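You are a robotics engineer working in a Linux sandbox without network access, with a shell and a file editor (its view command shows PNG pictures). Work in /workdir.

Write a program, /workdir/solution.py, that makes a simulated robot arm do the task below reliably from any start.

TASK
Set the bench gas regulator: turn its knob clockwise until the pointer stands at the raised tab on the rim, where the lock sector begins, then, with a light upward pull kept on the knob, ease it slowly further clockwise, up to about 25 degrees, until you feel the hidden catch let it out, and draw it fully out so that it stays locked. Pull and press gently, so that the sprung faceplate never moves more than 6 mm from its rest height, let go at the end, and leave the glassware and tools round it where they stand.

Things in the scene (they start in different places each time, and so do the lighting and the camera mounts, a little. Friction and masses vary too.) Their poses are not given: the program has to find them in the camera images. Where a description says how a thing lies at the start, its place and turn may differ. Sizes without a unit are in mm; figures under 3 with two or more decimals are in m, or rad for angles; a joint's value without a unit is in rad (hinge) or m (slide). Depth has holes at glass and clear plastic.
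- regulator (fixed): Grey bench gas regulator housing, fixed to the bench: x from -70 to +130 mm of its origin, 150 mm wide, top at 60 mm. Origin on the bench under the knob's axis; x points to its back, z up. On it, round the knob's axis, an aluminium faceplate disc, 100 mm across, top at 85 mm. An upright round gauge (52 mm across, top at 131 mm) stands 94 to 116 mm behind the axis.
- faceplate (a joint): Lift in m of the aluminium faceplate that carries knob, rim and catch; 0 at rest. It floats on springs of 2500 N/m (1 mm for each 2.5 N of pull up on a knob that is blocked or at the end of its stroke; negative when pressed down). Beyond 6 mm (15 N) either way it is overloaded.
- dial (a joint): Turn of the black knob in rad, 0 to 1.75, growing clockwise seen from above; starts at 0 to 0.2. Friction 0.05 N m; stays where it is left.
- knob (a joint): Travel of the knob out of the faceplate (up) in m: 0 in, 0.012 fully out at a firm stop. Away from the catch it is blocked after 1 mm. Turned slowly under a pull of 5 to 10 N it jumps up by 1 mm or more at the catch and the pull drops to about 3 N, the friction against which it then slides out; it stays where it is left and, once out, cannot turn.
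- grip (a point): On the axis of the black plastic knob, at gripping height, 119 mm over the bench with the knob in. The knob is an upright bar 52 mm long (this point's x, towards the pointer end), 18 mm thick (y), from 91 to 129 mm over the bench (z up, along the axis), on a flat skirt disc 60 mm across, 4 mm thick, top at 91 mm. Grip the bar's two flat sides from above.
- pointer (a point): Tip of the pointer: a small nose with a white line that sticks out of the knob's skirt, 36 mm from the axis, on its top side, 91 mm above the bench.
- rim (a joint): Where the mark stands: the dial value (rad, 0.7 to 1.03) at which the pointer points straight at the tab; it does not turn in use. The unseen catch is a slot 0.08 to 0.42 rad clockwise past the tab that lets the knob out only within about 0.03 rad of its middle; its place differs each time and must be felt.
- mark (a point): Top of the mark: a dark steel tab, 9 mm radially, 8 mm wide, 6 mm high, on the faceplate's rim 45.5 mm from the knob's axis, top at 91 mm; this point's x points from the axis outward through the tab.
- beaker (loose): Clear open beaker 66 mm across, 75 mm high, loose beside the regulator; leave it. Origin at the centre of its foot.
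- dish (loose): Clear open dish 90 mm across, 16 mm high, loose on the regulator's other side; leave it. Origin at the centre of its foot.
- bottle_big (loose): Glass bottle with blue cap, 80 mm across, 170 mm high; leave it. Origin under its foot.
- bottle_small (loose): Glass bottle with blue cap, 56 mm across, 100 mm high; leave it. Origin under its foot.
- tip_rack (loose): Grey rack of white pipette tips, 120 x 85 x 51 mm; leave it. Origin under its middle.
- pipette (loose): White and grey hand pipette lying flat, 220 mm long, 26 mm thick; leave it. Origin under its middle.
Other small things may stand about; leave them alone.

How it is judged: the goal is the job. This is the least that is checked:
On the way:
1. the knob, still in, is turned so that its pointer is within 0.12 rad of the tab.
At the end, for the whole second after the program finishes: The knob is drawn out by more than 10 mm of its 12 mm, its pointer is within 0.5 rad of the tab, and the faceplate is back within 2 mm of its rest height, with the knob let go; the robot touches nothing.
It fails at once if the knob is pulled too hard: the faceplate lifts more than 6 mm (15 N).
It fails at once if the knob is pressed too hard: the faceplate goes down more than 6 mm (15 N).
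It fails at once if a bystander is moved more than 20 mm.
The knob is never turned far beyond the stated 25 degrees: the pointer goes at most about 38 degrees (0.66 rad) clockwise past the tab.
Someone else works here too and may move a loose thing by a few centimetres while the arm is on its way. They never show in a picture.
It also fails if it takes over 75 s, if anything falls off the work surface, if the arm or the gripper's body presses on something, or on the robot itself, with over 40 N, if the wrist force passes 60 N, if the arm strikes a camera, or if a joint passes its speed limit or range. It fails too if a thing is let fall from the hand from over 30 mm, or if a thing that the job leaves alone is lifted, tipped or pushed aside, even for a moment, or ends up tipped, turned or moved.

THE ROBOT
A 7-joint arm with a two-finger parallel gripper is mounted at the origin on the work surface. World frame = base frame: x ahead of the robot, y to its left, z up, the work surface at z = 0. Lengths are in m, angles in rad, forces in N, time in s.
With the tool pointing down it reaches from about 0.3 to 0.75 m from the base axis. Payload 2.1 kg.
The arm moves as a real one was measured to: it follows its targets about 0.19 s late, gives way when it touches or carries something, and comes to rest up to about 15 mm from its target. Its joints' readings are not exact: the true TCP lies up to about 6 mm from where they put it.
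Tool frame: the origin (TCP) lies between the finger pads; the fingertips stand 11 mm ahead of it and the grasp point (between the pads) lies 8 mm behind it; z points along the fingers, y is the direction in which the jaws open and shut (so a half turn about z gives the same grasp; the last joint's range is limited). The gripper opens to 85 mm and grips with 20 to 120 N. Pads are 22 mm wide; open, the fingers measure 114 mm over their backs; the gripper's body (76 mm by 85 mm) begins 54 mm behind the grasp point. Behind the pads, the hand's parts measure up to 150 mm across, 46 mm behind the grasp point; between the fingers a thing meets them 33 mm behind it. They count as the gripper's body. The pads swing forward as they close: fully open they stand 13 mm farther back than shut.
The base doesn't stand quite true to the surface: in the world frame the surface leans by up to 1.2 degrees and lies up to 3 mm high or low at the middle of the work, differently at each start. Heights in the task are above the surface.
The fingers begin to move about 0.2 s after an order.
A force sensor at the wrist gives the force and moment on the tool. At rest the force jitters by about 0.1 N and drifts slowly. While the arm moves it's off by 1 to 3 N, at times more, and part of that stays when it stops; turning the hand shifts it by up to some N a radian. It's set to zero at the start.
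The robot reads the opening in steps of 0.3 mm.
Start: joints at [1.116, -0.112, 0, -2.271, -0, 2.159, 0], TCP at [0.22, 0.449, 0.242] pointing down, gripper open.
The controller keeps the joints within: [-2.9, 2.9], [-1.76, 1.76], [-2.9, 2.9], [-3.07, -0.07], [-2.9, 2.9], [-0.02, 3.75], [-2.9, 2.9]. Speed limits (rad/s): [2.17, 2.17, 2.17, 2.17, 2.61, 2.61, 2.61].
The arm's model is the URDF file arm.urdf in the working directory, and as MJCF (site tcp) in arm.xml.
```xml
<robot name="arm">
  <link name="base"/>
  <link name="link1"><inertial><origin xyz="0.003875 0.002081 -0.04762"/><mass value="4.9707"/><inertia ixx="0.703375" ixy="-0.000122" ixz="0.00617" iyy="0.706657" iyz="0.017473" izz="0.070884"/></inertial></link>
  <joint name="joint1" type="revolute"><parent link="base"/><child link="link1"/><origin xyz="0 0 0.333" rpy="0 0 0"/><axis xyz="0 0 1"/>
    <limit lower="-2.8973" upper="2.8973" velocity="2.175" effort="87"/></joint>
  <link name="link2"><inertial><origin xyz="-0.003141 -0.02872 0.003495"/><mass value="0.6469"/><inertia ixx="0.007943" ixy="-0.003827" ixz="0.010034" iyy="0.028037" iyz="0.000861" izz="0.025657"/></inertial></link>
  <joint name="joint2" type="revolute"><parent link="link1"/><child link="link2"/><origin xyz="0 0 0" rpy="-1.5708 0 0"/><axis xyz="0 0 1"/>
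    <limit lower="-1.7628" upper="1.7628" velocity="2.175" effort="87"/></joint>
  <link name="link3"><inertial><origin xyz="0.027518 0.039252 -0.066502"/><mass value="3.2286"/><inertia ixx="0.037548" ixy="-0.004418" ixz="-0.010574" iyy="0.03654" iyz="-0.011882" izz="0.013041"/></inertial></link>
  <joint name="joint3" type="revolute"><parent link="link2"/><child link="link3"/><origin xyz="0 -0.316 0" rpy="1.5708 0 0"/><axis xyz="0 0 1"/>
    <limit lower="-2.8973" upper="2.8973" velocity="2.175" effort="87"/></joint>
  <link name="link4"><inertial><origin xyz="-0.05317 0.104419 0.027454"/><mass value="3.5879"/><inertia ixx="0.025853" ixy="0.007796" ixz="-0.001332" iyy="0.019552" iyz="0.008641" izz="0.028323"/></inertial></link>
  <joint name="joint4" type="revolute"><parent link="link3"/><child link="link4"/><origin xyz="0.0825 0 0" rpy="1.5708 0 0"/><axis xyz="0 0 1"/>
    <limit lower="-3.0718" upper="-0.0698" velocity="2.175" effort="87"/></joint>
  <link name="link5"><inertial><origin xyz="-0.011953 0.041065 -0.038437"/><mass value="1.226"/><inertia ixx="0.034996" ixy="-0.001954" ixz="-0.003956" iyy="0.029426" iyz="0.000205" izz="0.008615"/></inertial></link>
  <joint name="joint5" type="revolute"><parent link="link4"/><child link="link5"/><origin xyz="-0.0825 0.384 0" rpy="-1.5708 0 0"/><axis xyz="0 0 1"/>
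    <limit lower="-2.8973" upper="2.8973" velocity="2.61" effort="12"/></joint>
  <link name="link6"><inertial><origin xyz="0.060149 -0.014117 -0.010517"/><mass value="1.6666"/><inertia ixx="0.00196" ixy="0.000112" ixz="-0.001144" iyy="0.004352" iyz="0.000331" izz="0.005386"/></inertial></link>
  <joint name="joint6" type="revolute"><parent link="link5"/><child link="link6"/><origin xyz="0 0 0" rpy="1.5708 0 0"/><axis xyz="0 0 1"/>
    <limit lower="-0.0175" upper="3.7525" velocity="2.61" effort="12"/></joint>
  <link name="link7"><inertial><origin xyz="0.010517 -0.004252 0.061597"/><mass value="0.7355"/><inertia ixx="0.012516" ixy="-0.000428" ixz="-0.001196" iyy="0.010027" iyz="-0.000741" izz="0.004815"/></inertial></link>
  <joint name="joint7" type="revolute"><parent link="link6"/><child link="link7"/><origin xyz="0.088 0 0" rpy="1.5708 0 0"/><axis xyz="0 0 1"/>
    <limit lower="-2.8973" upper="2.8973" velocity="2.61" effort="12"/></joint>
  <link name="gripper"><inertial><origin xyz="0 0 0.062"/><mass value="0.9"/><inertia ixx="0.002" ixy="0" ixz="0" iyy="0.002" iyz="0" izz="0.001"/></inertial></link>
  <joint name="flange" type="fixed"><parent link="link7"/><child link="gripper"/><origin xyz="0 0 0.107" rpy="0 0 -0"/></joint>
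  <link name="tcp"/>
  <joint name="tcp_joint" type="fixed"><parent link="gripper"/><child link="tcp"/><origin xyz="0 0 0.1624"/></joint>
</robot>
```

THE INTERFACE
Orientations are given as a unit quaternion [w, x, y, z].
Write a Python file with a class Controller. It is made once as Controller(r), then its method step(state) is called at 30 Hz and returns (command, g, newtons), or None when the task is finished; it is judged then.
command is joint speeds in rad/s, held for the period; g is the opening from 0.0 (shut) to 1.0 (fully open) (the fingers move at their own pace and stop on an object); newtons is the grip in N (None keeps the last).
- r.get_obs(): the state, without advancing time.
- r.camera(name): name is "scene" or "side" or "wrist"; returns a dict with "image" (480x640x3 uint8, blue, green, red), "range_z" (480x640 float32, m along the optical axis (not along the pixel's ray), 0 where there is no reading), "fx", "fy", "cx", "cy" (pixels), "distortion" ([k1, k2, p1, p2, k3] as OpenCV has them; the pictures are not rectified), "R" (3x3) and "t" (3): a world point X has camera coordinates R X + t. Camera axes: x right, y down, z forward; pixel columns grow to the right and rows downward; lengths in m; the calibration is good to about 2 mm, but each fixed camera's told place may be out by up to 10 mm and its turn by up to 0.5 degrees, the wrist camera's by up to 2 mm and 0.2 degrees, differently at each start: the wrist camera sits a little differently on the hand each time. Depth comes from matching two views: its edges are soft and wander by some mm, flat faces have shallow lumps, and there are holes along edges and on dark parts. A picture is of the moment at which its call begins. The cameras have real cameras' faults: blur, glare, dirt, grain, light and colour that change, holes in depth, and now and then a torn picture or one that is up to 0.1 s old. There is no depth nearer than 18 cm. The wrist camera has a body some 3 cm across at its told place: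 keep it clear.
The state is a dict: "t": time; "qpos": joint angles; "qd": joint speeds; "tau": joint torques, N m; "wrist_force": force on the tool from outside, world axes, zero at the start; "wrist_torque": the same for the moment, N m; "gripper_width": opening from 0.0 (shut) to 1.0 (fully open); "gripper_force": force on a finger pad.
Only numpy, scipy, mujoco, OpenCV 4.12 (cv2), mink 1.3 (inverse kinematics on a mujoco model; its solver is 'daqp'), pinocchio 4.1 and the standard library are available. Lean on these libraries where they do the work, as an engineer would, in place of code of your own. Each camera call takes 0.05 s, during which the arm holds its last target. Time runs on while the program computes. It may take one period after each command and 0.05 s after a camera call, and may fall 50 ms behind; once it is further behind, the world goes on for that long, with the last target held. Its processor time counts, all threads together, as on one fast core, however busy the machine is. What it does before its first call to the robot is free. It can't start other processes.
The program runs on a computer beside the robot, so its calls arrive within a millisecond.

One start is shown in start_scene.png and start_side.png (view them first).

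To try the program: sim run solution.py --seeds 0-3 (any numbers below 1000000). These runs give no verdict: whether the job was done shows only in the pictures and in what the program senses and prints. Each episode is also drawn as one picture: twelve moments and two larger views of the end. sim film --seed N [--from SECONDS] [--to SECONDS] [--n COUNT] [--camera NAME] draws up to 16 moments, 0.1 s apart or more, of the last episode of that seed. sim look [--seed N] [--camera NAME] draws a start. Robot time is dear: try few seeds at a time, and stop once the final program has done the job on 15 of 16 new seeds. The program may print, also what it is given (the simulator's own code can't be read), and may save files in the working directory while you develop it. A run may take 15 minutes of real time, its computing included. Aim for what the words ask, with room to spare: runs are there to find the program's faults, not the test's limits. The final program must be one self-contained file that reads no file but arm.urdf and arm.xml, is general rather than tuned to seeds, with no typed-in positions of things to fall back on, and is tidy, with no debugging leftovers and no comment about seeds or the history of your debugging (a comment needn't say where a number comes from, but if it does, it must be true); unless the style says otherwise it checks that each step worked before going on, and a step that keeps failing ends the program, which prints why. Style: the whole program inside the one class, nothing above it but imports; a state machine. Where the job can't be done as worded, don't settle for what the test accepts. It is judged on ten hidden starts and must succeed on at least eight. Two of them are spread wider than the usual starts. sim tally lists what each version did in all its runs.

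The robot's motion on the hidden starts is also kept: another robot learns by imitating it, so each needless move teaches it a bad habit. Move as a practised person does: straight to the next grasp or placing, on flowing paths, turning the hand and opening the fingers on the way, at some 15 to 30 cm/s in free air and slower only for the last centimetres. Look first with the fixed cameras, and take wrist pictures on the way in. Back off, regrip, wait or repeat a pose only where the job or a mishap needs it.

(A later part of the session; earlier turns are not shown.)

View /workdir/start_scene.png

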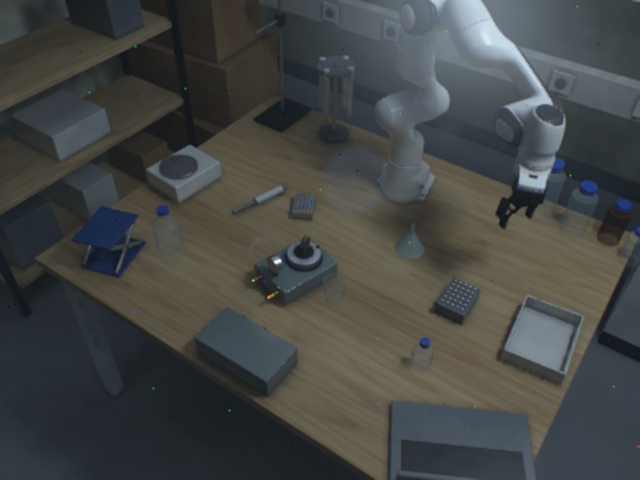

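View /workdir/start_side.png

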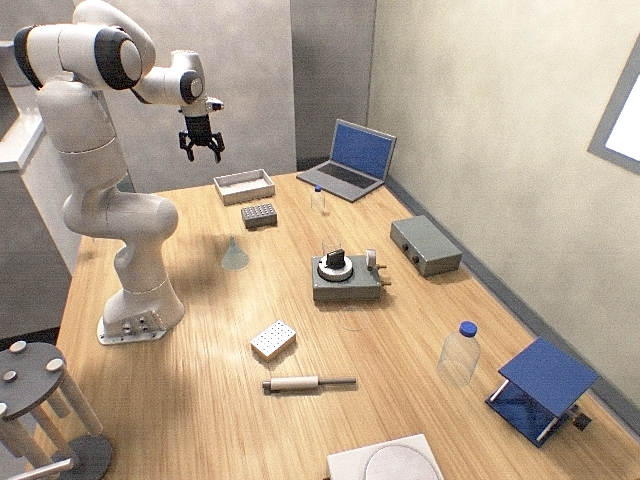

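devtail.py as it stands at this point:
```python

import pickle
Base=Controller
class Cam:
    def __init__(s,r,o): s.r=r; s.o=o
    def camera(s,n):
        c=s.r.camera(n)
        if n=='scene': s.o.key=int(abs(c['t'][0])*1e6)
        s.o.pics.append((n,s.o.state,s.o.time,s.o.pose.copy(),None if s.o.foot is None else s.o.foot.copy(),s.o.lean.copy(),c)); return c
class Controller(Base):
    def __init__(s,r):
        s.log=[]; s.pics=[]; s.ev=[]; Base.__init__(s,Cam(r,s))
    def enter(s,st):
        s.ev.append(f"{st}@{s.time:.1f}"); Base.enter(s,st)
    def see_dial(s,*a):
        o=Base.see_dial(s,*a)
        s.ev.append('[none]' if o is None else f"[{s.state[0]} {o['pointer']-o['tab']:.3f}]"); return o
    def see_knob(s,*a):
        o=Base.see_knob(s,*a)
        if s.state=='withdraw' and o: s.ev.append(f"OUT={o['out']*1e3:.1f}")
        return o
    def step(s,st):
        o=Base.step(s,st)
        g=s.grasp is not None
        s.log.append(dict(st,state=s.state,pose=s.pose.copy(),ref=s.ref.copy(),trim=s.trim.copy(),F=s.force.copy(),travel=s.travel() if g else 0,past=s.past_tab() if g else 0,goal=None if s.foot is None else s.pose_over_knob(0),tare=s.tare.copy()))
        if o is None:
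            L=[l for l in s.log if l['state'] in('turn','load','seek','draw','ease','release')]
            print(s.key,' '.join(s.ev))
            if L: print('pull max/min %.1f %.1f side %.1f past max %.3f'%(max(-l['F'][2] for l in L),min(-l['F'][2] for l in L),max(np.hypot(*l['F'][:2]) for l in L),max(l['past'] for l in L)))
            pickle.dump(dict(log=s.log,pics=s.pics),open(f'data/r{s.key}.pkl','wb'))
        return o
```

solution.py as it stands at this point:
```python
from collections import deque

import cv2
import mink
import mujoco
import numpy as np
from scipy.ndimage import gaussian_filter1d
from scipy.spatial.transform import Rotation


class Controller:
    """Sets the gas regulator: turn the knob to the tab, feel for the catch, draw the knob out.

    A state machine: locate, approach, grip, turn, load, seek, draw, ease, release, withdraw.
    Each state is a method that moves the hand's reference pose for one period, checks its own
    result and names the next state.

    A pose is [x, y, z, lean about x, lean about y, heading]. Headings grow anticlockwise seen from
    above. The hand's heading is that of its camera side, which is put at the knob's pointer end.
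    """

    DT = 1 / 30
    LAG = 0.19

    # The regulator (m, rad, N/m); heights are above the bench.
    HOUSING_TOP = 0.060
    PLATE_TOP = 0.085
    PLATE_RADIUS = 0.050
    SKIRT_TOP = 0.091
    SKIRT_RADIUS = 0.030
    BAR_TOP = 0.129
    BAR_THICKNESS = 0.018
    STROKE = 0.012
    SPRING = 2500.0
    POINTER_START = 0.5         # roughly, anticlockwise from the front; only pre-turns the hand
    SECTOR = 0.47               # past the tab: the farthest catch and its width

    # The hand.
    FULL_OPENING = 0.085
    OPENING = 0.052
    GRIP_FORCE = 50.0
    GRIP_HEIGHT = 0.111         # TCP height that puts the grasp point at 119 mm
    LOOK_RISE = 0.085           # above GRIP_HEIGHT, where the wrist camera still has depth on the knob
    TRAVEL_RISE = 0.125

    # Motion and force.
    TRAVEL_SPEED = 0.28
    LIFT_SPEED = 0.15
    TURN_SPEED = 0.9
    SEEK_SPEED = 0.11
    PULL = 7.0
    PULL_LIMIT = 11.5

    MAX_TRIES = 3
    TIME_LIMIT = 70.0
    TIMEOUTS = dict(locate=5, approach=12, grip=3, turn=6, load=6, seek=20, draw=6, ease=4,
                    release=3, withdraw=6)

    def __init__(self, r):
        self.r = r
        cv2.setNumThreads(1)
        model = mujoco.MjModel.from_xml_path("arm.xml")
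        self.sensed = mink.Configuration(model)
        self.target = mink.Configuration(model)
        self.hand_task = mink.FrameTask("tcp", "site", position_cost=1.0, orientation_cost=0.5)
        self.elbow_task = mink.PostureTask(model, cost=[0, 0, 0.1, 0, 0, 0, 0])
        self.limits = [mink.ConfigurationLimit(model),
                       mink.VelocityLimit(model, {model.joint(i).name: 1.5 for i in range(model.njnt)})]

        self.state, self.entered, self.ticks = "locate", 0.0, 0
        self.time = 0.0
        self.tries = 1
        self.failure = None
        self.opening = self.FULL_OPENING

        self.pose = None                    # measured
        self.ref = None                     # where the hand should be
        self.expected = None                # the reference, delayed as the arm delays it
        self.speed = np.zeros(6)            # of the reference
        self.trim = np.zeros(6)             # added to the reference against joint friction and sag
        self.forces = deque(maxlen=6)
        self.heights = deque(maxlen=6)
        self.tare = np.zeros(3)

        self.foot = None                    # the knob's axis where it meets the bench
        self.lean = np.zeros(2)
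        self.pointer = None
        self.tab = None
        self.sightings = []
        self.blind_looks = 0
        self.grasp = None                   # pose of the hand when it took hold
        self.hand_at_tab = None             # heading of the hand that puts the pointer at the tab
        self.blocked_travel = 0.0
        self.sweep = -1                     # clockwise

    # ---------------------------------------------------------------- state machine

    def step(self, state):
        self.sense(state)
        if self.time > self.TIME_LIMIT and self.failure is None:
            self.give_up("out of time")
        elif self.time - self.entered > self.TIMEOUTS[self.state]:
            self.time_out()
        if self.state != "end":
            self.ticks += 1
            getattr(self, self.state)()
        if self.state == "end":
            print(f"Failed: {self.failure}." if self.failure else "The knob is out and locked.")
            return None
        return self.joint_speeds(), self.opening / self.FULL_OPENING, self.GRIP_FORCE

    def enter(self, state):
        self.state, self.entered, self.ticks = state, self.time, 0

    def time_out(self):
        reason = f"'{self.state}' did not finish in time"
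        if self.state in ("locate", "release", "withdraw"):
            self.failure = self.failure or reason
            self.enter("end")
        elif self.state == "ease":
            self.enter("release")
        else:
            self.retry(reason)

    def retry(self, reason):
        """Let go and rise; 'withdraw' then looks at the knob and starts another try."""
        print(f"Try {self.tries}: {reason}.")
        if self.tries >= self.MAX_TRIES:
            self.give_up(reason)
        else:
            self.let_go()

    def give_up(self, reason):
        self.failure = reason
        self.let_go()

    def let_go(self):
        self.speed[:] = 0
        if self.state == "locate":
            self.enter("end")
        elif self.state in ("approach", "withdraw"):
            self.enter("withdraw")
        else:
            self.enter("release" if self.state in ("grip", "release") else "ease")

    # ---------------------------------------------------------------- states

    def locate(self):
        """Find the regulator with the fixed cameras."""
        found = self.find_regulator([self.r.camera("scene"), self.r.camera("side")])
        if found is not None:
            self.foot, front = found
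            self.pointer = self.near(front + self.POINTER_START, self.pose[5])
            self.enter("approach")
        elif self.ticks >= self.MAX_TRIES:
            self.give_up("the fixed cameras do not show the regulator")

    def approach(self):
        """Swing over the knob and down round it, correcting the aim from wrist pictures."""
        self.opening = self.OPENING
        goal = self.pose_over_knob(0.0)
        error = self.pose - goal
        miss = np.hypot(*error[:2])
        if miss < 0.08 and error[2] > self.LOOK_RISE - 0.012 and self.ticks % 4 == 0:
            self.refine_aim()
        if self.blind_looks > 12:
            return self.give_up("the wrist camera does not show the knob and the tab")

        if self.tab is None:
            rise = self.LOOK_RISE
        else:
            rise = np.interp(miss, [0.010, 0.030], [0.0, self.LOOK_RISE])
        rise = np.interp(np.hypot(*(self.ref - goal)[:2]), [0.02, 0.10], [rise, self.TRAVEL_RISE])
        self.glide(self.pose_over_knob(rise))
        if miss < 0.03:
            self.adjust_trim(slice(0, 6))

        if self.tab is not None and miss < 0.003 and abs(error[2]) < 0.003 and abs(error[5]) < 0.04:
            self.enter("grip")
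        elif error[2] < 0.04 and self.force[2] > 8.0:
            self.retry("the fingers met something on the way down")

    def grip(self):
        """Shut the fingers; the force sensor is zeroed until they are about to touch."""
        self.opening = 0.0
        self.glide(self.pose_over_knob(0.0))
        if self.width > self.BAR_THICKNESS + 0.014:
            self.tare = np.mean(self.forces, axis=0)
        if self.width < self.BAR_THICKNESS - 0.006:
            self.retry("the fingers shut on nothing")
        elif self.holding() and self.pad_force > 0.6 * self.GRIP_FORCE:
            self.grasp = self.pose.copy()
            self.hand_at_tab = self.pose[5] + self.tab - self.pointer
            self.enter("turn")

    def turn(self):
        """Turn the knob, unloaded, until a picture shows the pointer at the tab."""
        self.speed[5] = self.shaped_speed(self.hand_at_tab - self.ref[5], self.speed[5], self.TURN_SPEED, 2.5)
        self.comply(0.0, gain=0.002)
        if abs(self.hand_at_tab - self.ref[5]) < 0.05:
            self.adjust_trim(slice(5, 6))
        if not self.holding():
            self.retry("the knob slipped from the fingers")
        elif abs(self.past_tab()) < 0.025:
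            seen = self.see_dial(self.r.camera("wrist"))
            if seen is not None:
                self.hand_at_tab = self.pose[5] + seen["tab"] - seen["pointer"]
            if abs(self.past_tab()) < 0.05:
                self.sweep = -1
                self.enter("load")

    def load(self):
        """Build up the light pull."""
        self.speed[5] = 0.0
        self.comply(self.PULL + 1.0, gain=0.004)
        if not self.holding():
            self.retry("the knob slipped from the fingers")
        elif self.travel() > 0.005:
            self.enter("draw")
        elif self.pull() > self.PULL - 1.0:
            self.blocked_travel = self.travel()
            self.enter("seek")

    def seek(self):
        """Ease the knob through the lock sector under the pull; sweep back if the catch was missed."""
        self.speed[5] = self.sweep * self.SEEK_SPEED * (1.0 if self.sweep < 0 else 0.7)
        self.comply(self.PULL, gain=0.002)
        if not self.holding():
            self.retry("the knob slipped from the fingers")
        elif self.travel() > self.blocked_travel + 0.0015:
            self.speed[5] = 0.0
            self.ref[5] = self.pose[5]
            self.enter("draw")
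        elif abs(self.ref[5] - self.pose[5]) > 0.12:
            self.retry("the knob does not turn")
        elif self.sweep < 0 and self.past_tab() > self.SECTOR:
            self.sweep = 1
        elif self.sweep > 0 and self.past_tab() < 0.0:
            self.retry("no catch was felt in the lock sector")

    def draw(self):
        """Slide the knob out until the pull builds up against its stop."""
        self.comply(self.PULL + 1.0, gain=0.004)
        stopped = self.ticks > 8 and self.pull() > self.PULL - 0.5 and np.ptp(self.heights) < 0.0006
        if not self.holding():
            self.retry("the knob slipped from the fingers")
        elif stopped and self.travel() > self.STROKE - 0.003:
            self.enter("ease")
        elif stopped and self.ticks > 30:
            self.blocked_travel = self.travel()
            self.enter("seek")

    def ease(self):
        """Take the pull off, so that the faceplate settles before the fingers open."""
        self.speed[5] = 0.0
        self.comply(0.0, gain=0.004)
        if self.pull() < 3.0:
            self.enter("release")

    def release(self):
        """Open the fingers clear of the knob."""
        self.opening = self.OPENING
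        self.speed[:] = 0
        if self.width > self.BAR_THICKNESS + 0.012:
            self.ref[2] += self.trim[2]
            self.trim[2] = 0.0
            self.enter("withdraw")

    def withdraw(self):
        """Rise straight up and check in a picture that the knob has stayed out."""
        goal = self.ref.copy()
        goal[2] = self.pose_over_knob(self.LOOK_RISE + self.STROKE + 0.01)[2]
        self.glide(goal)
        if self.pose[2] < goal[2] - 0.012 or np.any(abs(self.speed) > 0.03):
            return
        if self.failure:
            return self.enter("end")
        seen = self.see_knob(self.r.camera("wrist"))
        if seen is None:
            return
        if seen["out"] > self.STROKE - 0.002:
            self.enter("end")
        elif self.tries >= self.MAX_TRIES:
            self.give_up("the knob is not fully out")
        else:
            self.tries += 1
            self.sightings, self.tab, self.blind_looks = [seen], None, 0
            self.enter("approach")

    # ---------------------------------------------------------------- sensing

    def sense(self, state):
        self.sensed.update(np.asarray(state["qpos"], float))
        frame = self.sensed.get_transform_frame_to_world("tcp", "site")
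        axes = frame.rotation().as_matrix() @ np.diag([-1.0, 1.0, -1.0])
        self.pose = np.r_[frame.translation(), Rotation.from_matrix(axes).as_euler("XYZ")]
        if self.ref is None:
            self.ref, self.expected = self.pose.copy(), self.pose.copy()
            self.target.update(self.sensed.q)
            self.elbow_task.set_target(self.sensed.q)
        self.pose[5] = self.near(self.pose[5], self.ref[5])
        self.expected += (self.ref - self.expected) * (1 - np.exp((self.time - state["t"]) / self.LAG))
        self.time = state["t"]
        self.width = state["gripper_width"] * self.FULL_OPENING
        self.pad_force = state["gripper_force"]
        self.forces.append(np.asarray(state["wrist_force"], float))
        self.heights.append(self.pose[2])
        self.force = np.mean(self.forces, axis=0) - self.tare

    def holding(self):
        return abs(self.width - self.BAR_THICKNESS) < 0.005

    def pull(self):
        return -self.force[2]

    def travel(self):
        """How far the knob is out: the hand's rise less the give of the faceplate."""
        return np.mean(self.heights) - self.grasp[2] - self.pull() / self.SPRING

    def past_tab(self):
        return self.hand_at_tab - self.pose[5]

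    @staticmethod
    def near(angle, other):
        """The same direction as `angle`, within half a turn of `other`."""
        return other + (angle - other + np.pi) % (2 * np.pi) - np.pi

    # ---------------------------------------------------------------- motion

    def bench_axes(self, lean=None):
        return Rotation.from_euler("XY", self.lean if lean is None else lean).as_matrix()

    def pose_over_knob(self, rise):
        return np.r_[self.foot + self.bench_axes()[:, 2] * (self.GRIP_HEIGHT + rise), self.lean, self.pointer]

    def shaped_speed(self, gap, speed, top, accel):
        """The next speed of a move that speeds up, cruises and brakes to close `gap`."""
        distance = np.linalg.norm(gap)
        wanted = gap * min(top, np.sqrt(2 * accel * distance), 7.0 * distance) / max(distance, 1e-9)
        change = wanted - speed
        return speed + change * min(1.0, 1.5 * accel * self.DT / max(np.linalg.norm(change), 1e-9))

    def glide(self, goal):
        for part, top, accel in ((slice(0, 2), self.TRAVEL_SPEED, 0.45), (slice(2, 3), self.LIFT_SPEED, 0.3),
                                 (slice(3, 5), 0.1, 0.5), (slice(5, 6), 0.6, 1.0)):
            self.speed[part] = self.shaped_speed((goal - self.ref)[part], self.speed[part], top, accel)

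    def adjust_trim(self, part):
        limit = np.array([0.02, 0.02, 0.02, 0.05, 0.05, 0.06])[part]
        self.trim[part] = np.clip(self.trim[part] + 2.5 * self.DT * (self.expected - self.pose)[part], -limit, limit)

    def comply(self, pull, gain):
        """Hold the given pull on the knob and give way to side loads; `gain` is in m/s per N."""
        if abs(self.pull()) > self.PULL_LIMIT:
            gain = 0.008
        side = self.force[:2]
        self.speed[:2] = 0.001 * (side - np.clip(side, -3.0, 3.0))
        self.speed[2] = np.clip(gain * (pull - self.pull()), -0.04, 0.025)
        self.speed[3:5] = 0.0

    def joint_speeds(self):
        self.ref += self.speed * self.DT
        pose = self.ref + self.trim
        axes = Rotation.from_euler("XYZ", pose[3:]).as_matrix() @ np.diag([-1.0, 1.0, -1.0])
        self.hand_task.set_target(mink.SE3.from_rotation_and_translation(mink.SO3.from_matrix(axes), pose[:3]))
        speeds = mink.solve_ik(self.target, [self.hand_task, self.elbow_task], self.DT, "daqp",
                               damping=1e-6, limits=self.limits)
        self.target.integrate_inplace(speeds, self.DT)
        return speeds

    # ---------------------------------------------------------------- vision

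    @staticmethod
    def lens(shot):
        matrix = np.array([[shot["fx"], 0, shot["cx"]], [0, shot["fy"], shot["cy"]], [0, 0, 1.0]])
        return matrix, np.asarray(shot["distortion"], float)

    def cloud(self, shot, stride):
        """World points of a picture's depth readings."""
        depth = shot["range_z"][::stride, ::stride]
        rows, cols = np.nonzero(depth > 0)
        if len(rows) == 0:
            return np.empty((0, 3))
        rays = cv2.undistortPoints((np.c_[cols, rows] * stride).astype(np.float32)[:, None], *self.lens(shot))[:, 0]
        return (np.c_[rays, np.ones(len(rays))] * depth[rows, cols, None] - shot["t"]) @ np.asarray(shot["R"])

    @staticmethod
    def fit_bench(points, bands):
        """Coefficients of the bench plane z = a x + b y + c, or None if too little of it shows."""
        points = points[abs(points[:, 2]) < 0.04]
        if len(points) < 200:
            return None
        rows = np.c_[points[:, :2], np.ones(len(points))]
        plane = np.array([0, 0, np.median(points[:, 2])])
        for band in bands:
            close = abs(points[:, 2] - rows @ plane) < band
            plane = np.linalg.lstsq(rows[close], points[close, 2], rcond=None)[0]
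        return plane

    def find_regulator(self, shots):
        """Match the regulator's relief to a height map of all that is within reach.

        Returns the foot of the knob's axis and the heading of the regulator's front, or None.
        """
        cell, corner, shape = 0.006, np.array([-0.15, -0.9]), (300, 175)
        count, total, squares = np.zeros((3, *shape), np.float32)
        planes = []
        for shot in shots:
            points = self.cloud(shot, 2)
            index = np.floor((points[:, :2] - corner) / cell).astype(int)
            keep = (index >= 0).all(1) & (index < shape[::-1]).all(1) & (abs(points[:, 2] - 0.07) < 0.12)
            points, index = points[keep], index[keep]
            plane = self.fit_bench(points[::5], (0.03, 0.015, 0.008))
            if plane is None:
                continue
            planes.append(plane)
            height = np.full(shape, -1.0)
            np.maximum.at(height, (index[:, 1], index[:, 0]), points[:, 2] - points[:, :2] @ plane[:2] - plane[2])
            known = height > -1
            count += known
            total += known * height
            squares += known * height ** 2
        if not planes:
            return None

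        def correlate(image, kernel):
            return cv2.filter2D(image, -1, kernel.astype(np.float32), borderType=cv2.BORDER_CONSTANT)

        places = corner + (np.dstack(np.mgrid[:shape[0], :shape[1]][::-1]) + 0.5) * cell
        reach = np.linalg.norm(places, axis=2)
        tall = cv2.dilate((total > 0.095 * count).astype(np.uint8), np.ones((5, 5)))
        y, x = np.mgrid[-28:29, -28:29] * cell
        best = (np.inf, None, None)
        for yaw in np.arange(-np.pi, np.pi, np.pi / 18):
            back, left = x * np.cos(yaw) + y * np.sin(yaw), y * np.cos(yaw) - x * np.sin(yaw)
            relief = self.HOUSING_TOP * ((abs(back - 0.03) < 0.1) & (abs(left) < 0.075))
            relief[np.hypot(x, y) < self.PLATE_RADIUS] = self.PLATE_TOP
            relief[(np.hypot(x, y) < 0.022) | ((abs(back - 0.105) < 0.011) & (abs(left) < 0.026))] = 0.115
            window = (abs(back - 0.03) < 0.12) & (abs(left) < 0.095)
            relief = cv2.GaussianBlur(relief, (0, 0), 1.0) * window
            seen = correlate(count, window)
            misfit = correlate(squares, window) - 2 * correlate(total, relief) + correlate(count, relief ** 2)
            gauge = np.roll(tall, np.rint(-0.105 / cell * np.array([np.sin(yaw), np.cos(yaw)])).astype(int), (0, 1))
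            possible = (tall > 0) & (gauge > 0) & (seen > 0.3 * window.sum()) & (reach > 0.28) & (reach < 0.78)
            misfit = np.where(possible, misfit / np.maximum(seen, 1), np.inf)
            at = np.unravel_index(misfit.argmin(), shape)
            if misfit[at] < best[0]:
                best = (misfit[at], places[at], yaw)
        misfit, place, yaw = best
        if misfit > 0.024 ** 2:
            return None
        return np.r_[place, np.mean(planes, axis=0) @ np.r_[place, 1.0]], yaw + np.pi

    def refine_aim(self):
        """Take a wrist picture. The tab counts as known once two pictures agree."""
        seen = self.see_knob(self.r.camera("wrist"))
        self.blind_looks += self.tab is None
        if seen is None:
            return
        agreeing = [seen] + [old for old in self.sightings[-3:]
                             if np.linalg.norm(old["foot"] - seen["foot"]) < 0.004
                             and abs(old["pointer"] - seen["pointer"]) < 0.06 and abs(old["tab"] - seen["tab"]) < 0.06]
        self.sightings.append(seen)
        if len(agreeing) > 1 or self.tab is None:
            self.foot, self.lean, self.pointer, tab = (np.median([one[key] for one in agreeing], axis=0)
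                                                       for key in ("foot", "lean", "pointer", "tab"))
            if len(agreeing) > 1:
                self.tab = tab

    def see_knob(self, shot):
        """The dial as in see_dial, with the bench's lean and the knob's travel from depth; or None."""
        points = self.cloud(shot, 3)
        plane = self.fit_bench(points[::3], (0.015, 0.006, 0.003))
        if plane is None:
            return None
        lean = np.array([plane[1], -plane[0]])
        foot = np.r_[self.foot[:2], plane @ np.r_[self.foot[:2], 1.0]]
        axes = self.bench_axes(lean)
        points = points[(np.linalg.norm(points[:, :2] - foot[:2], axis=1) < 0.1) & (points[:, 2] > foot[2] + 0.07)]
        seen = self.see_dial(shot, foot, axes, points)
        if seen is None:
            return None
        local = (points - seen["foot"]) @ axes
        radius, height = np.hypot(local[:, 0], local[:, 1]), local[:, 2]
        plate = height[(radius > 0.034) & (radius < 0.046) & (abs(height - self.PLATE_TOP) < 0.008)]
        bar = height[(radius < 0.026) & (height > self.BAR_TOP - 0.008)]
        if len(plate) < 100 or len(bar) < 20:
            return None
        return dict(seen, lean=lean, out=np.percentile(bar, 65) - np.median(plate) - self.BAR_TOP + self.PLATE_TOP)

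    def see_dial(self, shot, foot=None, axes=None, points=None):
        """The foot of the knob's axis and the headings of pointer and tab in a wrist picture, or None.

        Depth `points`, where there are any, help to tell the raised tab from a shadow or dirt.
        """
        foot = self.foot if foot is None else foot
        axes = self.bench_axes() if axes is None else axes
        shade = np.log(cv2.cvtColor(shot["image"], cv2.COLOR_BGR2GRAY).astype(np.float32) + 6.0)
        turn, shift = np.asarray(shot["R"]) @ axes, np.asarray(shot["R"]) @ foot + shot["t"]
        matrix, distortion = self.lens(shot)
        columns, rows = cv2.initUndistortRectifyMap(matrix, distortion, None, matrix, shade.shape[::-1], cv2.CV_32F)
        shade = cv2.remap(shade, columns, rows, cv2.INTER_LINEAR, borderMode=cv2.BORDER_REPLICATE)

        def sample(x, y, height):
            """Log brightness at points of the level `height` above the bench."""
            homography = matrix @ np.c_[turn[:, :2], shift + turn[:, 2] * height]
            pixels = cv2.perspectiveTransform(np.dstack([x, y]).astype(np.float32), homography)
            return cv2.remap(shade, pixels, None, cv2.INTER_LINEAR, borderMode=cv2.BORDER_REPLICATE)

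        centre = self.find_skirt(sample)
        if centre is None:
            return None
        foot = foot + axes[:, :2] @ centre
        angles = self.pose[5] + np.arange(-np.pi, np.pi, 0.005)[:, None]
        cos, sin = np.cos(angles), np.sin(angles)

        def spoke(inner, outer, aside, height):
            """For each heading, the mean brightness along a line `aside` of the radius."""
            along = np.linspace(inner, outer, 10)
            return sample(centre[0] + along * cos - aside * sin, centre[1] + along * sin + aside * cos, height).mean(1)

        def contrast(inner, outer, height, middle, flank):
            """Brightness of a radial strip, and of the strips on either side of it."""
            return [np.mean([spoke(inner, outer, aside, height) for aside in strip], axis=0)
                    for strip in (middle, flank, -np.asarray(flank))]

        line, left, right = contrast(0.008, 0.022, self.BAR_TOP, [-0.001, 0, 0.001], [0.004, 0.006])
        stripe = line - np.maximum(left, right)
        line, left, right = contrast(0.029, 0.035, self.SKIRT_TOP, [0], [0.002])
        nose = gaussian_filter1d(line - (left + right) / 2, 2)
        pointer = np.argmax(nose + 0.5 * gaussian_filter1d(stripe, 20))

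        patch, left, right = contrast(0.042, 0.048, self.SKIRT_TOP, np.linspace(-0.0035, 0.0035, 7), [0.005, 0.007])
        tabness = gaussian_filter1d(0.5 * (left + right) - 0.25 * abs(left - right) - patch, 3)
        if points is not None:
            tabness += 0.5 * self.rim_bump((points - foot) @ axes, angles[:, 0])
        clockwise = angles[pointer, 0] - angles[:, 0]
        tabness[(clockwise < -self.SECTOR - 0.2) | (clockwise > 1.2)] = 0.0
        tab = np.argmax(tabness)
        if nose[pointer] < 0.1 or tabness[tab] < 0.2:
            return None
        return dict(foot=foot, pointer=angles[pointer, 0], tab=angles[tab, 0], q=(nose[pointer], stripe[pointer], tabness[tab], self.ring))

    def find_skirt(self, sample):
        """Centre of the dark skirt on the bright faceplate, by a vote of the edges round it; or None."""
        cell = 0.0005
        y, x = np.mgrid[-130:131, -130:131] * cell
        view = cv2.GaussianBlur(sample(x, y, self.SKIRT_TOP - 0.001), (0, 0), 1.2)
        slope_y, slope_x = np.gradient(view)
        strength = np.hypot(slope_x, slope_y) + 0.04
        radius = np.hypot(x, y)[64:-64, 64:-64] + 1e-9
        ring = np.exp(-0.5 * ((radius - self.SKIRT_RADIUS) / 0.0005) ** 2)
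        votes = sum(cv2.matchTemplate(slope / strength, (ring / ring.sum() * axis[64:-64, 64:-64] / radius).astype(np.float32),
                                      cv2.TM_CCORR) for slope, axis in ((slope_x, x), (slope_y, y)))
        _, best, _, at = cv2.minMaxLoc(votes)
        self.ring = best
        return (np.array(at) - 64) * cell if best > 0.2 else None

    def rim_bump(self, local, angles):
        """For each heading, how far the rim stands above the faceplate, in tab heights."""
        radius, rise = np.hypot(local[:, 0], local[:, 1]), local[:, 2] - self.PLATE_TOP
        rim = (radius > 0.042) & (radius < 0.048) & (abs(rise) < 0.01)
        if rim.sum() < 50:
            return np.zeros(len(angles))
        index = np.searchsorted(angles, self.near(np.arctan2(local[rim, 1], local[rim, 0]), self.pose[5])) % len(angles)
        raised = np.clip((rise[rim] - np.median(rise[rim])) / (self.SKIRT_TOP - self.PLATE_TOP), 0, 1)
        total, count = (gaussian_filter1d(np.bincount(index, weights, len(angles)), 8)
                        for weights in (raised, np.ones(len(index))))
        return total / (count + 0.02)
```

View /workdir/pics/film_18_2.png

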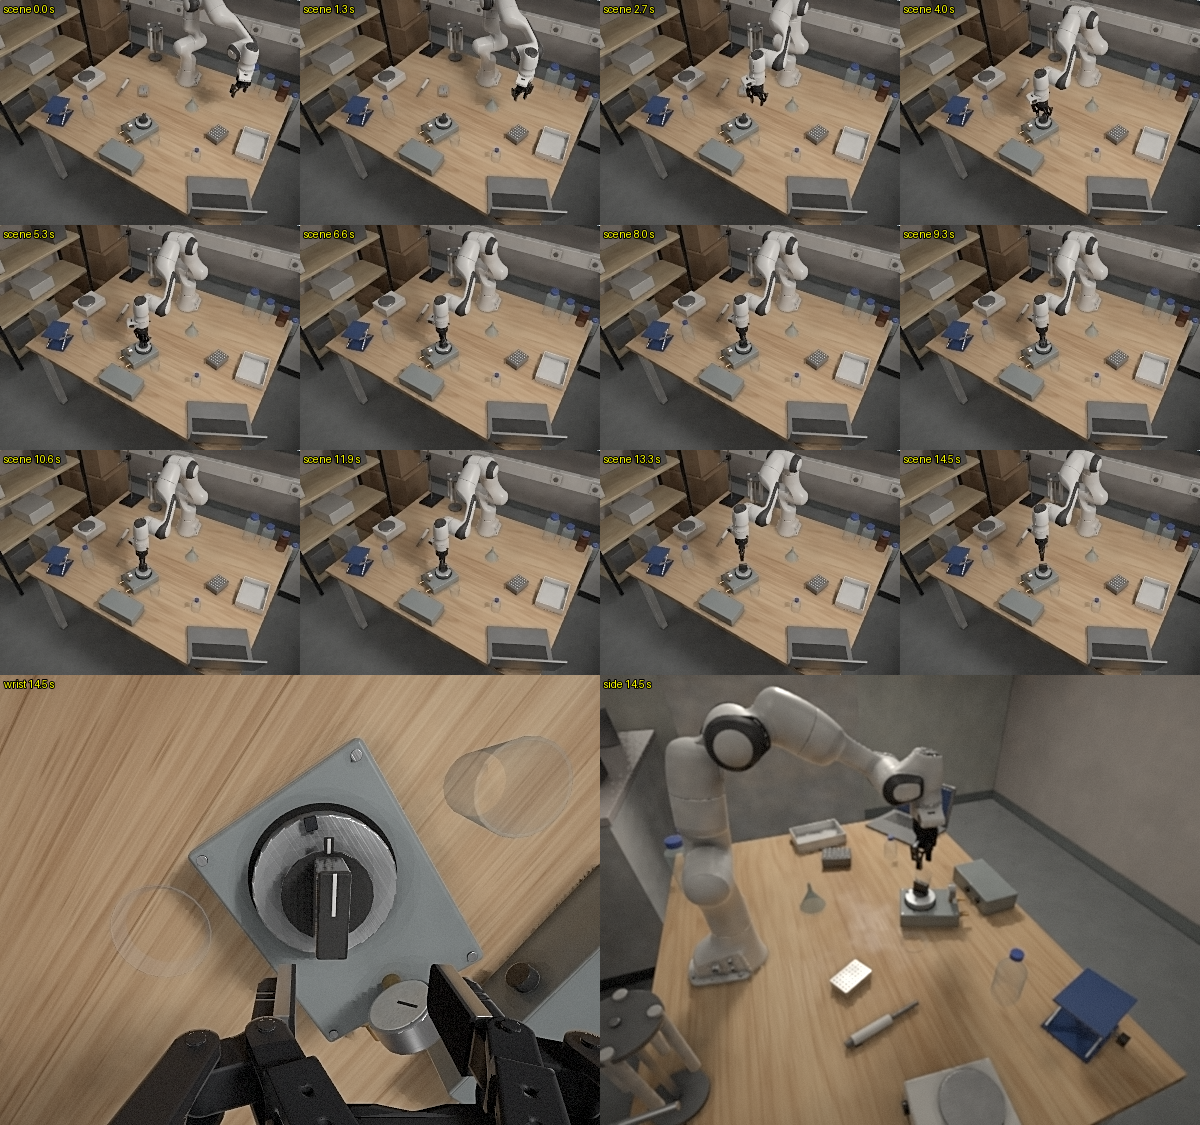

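```bash
cd /workdir; python - <<'E'
s=open('solution.py').read()
def rep(a,b):
    global s
    assert s.count(a)==1,a
    s=s.replace(a,b)
rep('''        if miss < 0.08 and error[2] > self.LOOK_RISE - 0.012 and self.ticks % 4 == 0:''','''        if miss < 0.08 and error[2] > 0.06 and self.ticks % 4 == 0:''')
rep('''        if self.tab is None:
            rise = self.LOOK_RISE
        else:
            rise = np.interp(miss, [0.010, 0.030], [0.0, self.LOOK_RISE])
        rise = np.interp(np.hypot(*(self.ref - goal)[:2]), [0.02, 0.10], [rise, self.TRAVEL_RISE])
        self.glide(self.pose_over_knob(rise))
        if miss < 0.03:
            self.adjust_trim(slice(0, 6))

        if self.tab is not None and miss < 0.003 and abs(error[2]) < 0.003 and abs(error[5]) < 0.04:''','''        rise = np.interp(np.hypot(*(self.ref - goal)[:2]), [0.004, 0.015, 0.10], [0.0, 0.07, self.TRAVEL_RISE])
        if self.tab is None:
            rise = max(rise, self.LOOK_RISE)
        elif miss > 0.010 or abs(error[5]) > 0.15:
            rise = max(rise, self.CLEAR_RISE)
        self.glide(self.pose_over_knob(rise))
        if miss < 0.02:
            self.adjust_trim([0, 1, 3, 4, 5])
            if abs(self.speed[2]) < 0.02:
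                self.adjust_trim([2])

        if self.tab is not None and miss < 0.004 and abs(error[2]) < 0.004 and abs(error[5]) < 0.04:''')
rep('''elif error[2] < 0.04 and self.force''','''elif error[2] < self.CLEAR_RISE and self.force''')
rep('''    LOOK_RISE = 0.085           # above GRIP_HEIGHT, where the wrist camera still has depth on the knob
    TRAVEL_RISE = 0.125
''','''    CLEAR_RISE = 0.045          # above the grip: the fingertips are over the knob's top
    LOOK_RISE = 0.085           # above the grip: the wrist camera has depth on the knob
    TRAVEL_RISE = 0.125         # above the grip: over the glassware
''')
rep("GRIP_FORCE = 50.0","GRIP_FORCE = 40.0")
rep('''        self.grasp = None                   # pose of the hand when it took hold
''','''        self.out = 0.0                      # the knob's travel as last seen
        self.zero_height = None             # of the hand, holding the knob fully in and unloaded
''')
rep('''            self.grasp = self.pose.copy()
            self.hand_at_tab = self.pose[5] + self.tab - self.pointer
            self.enter("turn")
''','''            self.zero_height = self.pose[2] - self.out
            self.hand_at_tab = self.pose[5] + self.tab - self.pointer
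            self.enter("draw" if self.out > 0.003 else "turn")
''')
rep('''self.TURN_SPEED, 2.5)''','''self.TURN_SPEED, 2.5, 7.0)''')
rep("self.adjust_trim(slice(5, 6))","self.adjust_trim([5])")
rep('''            if seen is not None:
                self.hand_at_tab = self.pose[5] + seen["tab"] - seen["pointer"]
            if abs(self.past_tab()) < 0.05:
                self.sweep = -1
''','''            if seen is not None and abs(seen["tab"] - seen["pointer"]) < 0.2:
                self.hand_at_tab = self.pose[5] + seen["tab"] - seen["pointer"]
            if abs(self.past_tab()) < 0.05:
                self.zero_height += self.travel()
                self.sweep = -1
''')
rep('''        """Turn the knob, unloaded, until a picture shows the pointer at the tab."""''','''        """Turn the knob, unloaded, to the tab; a picture there corrects the joints' reckoning."""''')
rep('''        self.speed[5] = self.sweep * self.SEEK_SPEED * (1.0 if self.sweep < 0 else 0.7)
        self.comply(self.PULL, gain=0.002)
''','''        if self.sweep < 0:
            self.speed[5] = -self.SEEK_SPEED
            self.comply(self.PULL, gain=0.002)
        else:
            self.speed[5] = 0.7 * self.SEEK_SPEED
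            self.comply(self.PULL + 1.5, gain=0.002)
''')
rep("self.past_tab() < 0.0:","self.past_tab() < -0.05:")
rep('''self.travel() > self.STROKE - 0.003:''','''self.travel() > self.STROKE - 0.002:''')
rep('''        self.comply(0.0, gain=0.004)
        if self.pull() < 3.0:''','''        self.comply(0.0, gain=0.005)
        if self.pull() < 3.5:''')
rep('''            self.ref[2] += self.trim[2]
            self.trim[2] = 0.0
''','')
rep('''self.pose_over_knob(self.LOOK_RISE + self.STROKE + 0.01)[2]''','''self.pose_over_knob(self.LOOK_RISE + self.STROKE)[2]''')
rep('''        if seen is None:
            return
        if seen["out"] >''','''        if seen is None or seen["out"] is None:
            return
        if seen["out"] >''')
rep('''            self.tries += 1
''','''            self.tries += 1
            self.out = seen["out"]
''')
rep("np.mean(self.heights) - self.grasp[2] -","np.mean(self.heights) - self.zero_height -")
rep('''        return np.r_[self.foot + self.bench_axes()[:, 2] * (self.GRIP_HEIGHT + rise), self.lean, self.pointer]''',
'''        height = self.GRIP_HEIGHT + self.out + rise
        return np.r_[self.foot + self.bench_axes()[:, 2] * height, self.lean, self.pointer]''')
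rep('''speed, top, accel):
        """The next speed of a move that speeds up, cruises and brakes to close `gap`."""''','''speed, top, accel, rate):
        """The next speed of a move that speeds up, cruises, brakes and closes the last of `gap` at `rate`."""''')
rep("7.0 * distance","rate * distance")
rep('''        for part, top, accel in ((slice(0, 2), self.TRAVEL_SPEED, 0.45), (slice(2, 3), self.LIFT_SPEED, 0.3),
                                 (slice(3, 5), 0.1, 0.5), (slice(5, 6), 0.6, 1.0)):
            self.speed[part] = self.shaped_speed((goal - self.ref)[part], self.speed[part], top, accel)
''','''        """Move the reference towards `goal`, spreading the hand's turn over the way there."""
        gap = goal - self.ref
        turn_speed = np.clip(abs(gap[5]) / (np.hypot(*gap[:2]) / self.TRAVEL_SPEED + 0.3), 0.1, 1.0)
        for part, *limits in (([0, 1], self.TRAVEL_SPEED, 0.45, 7.0), ([2], self.LIFT_SPEED, 0.3, 4.0),
                              ([3, 4], 0.1, 0.5, 7.0), ([5], turn_speed, 1.0, 7.0)):
            self.speed[part] = self.shaped_speed(gap[part], self.speed[part], *limits)
''')
rep('''    def adjust_trim(self, part):
''','''    def adjust_trim(self, part):
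        """Work off the lasting error in the listed parts of the pose."""
''')
rep('''        if len(plate) < 100 or len(bar) < 20:
            return None
        return dict(seen, lean=lean, out=np.percentile(bar, 65) - np.median(plate) - self.BAR_TOP + self.PLATE_TOP)''','''        if len(plate) < 100:
            return None
        out = np.percentile(bar, 65) - np.median(plate) - self.BAR_TOP + self.PLATE_TOP if len(bar) > 20 else None
        return dict(seen, lean=lean, out=out)''')
rep('''        pointer = np.argmax(nose + 0.5 * gaussian_filter1d(stripe, 20))
''','''        pointerness = nose + 0.5 * gaussian_filter1d(stripe, 20)
        pointer = np.argmax(pointerness)
''')
rep("if nose[pointer] < 0.1 or","if pointerness[pointer] < 0.15 or")
rep(", q=(nose[pointer], stripe[pointer], tabness[tab], self.ring))",")")
rep("        self.ring = best\n","")
open('solution.py','w').write(s)
s=open('devtail.py').read()
rep("s.grasp is not None","s.zero_height is not None")
rep('''and o: s.ev''','''and o and o['out'] is not None: s.ev''')
rep("            pickle.dump","""            G=[l for l in s.log if l['state']=='turn']; W=[l for l in s.log if l['state']=='withdraw']; S=[l for l in s.log if l['state'] in('seek',)]; D=[l for l in s.log if l['state']=='ease']; A=[l for l in s.log if l['state']=='grip']
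            if G and W and S and D: print('pregrip err',((A[-4]['pose']-A[-4]['goal'])*1e3).round(1),'grip shift',((G[0]['pose']-A[-4]['pose'])*1e3).round(1),'tare',G[0]['tare'].round(1),'bias after',np.mean([l['wrist_force']-l['tare'] for l in W[:5]],0).round(1),'seek trav %.1f..%.1f'%(min(l['travel'] for l in S)*1e3,max(l['travel'] for l in S[:-6] or S)*1e3),'end trav %.1f'%(D[0]['travel']*1e3),'lift max %.1f'%(1e3*(max(l['pose'][2] for l in L)-s.zero_height-.012)))
            pickle.dump""")
open('devtail.py','w').write(s)
E
cat solution.py devtail.py > dev.py; sim run dev.py --seeds 4-9 | grep -v drawn
```

```text
seed 4: ran (14.37 s, 0.39 s of it while the program computed)
  peaks (forces smoothed over 0.04 s; joint_speed as a share of its limit): {'wrist_N': 7.62, 'joint_speed': 0.34}
  printed:
    The knob is out and locked.
    234961 approach@0.0 [a 0.715] [a 0.740] [a 0.745] [a 0.740] [a 0.735] grip@4.3 turn@4.8 [t 0.050] load@6.1 seek@7.3 draw@10.0 ease@10.9 release@11.7 withdraw@12.0 [w -0.230] OUT=12.3 end@13.0
    pull max/min 7.4 -2.7 side 6.3 past max 0.247
    pregrip err [-0.4 -0.2  2.4 -0.7 -0.7 -1.2] grip shift [-0.7  3.9  0.   0.1 -0.5  5.7] tare [-0.1  2.5 -0.2] bias after [2.  1.7 0.2] seek trav 1.4..1.7 end trav 12.3 lift max 3.2
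seed 5: ran (13.86 s, 0.38 s of it while the program computed)
  peaks (forces smoothed over 0.04 s; joint_speed as a share of its limit): {'wrist_N': 7.58, 'joint_speed': 0.35}
  printed:
    The knob is out and locked.
    297041 approach@0.0 [a 0.865] [a 0.835] [a 0.820] [a 0.815] [a 0.810] grip@4.7 turn@5.2 [t 0.035] load@6.6 seek@7.6 draw@9.6 ease@10.4 release@11.1 withdraw@11.5 [w -0.190] OUT=11.8 end@12.5
    pull max/min 7.4 -4.4 side 4.4 past max 0.177
    pregrip err [-0.4 -0.   1.5  0.3 -0.3 -1.6] grip shift [-0.8  3.5 -0.7  5.2  1.3 -0.3] tare [ 1.6 -0.  -0.1] bias after [ 1.5 -1.9  0.2] seek trav 1.3..1.5 end trav 12.3 lift max 3.2
seed 6: ran (13.39 s, 0.34 s of it while the program computed)
  peaks (forces smoothed over 0.04 s; joint_speed as a share of its limit): {'wrist_N': 8.65, 'joint_speed': 0.34}
  printed:
    The knob is out and locked.
    258399 approach@0.0 [a 0.680] [a 0.710] [a 0.710] [a 0.710] [a 0.705] grip@4.7 turn@5.2 [t 0.040] load@6.6 seek@7.5 draw@9.0 ease@9.9 release@10.6 withdraw@11.0 [w -0.115] OUT=12.3 end@12.0
    pull max/min 7.6 -5.0 side 5.5 past max 0.122
    pregrip err [-0.3 -0.2  1.4 -1.5 -0.1  0.9] grip shift [-0.9  3.4 -1.1  0.3  2.1  7.1] tare [ 1.5 -1.5 -0.1] bias after [-0.2 -2.7  0.6] seek trav 1.4..1.7 end trav 12.3 lift max 3.3
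seed 7: ran (14.58 s, 0.4 s of it while the program computed)
  peaks (forces smoothed over 0.04 s; joint_speed as a share of its limit): {'wrist_N': 7.31, 'joint_speed': 0.34}
  printed:
    The knob is out and locked.
    259380 approach@0.0 [a 0.845] [a 0.845] [a 0.845] [a 0.835] [a 0.830] grip@4.5 turn@5.0 [t 0.030] load@6.5 seek@7.5 draw@10.1 ease@11.1 release@11.9 withdraw@12.2 [w -0.260] OUT=12.2 end@13.2
    pull max/min 7.8 -3.9 side 5.7 past max 0.261
    pregrip err [-0.6 -0.   2.3  0.3 -0.5  0. ] grip shift [-1.2  4.  -0.9  5.9  1.9  0.7] tare [ 0.2 -1.2  0.1] bias after [-1.2 -1.6 -0.1] seek trav 0.9..1.2 end trav 12.1 lift max 3.0
seed 8: ran (13.72 s, 0.38 s of it while the program computed)
  peaks (forces smoothed over 0.04 s; joint_speed as a share of its limit): {'wrist_N': 10.38, 'joint_speed': 0.34}
  printed:
    The knob is out and locked.
    273712 approach@0.0 [a 0.735] [a 0.745] [a 0.740] [a 0.735] [a 0.735] grip@4.2 turn@4.7 [t 0.050] load@6.1 seek@7.0 draw@9.4 ease@10.2 release@11.0 withdraw@11.3 [w -0.225] OUT=11.9 end@12.4
    pull max/min 7.7 -5.2 side 7.2 past max 0.209
    pregrip err [-0.2 -0.3  1.7 -1.  -0.6 -0.7] grip shift [-2.9  3.  -1.7 -1.2  3.5  8.6] tare [-0.5  0.7 -0. ] bias after [-1.1  3.7  0. ] seek trav 1.2..1.5 end trav 12.2 lift max 3.2
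seed 9: ran (15.42 s, 0.38 s of it while the program computed)
  peaks (forces smoothed over 0.04 s; joint_speed as a share of its limit): {'wrist_N': 7.3, 'joint_speed': 0.34}
  printed:
    The knob is out and locked.
    262773 approach@0.0 [a 0.755] [a 0.795] [a 0.785] [a 0.780] [a 0.770] grip@4.7 turn@5.2 [t 0.020] load@6.5 seek@7.5 draw@11.1 ease@11.9 release@12.7 withdraw@13.1 [w -0.350] OUT=11.9 end@14.1
    pull max/min 7.5 -3.6 side 5.2 past max 0.370
    pregrip err [-0.2 -0.1  2.2 -1.  -0.3 -0.3] grip shift [-1.   1.6 -0.8  0.2  2.   2.3] tare [-0.4 -0.8 -0. ] bias after [-2.5 -1.2  0.1] seek trav 1.3..1.6 end trav 12.2 lift max 3.0
6 run
```

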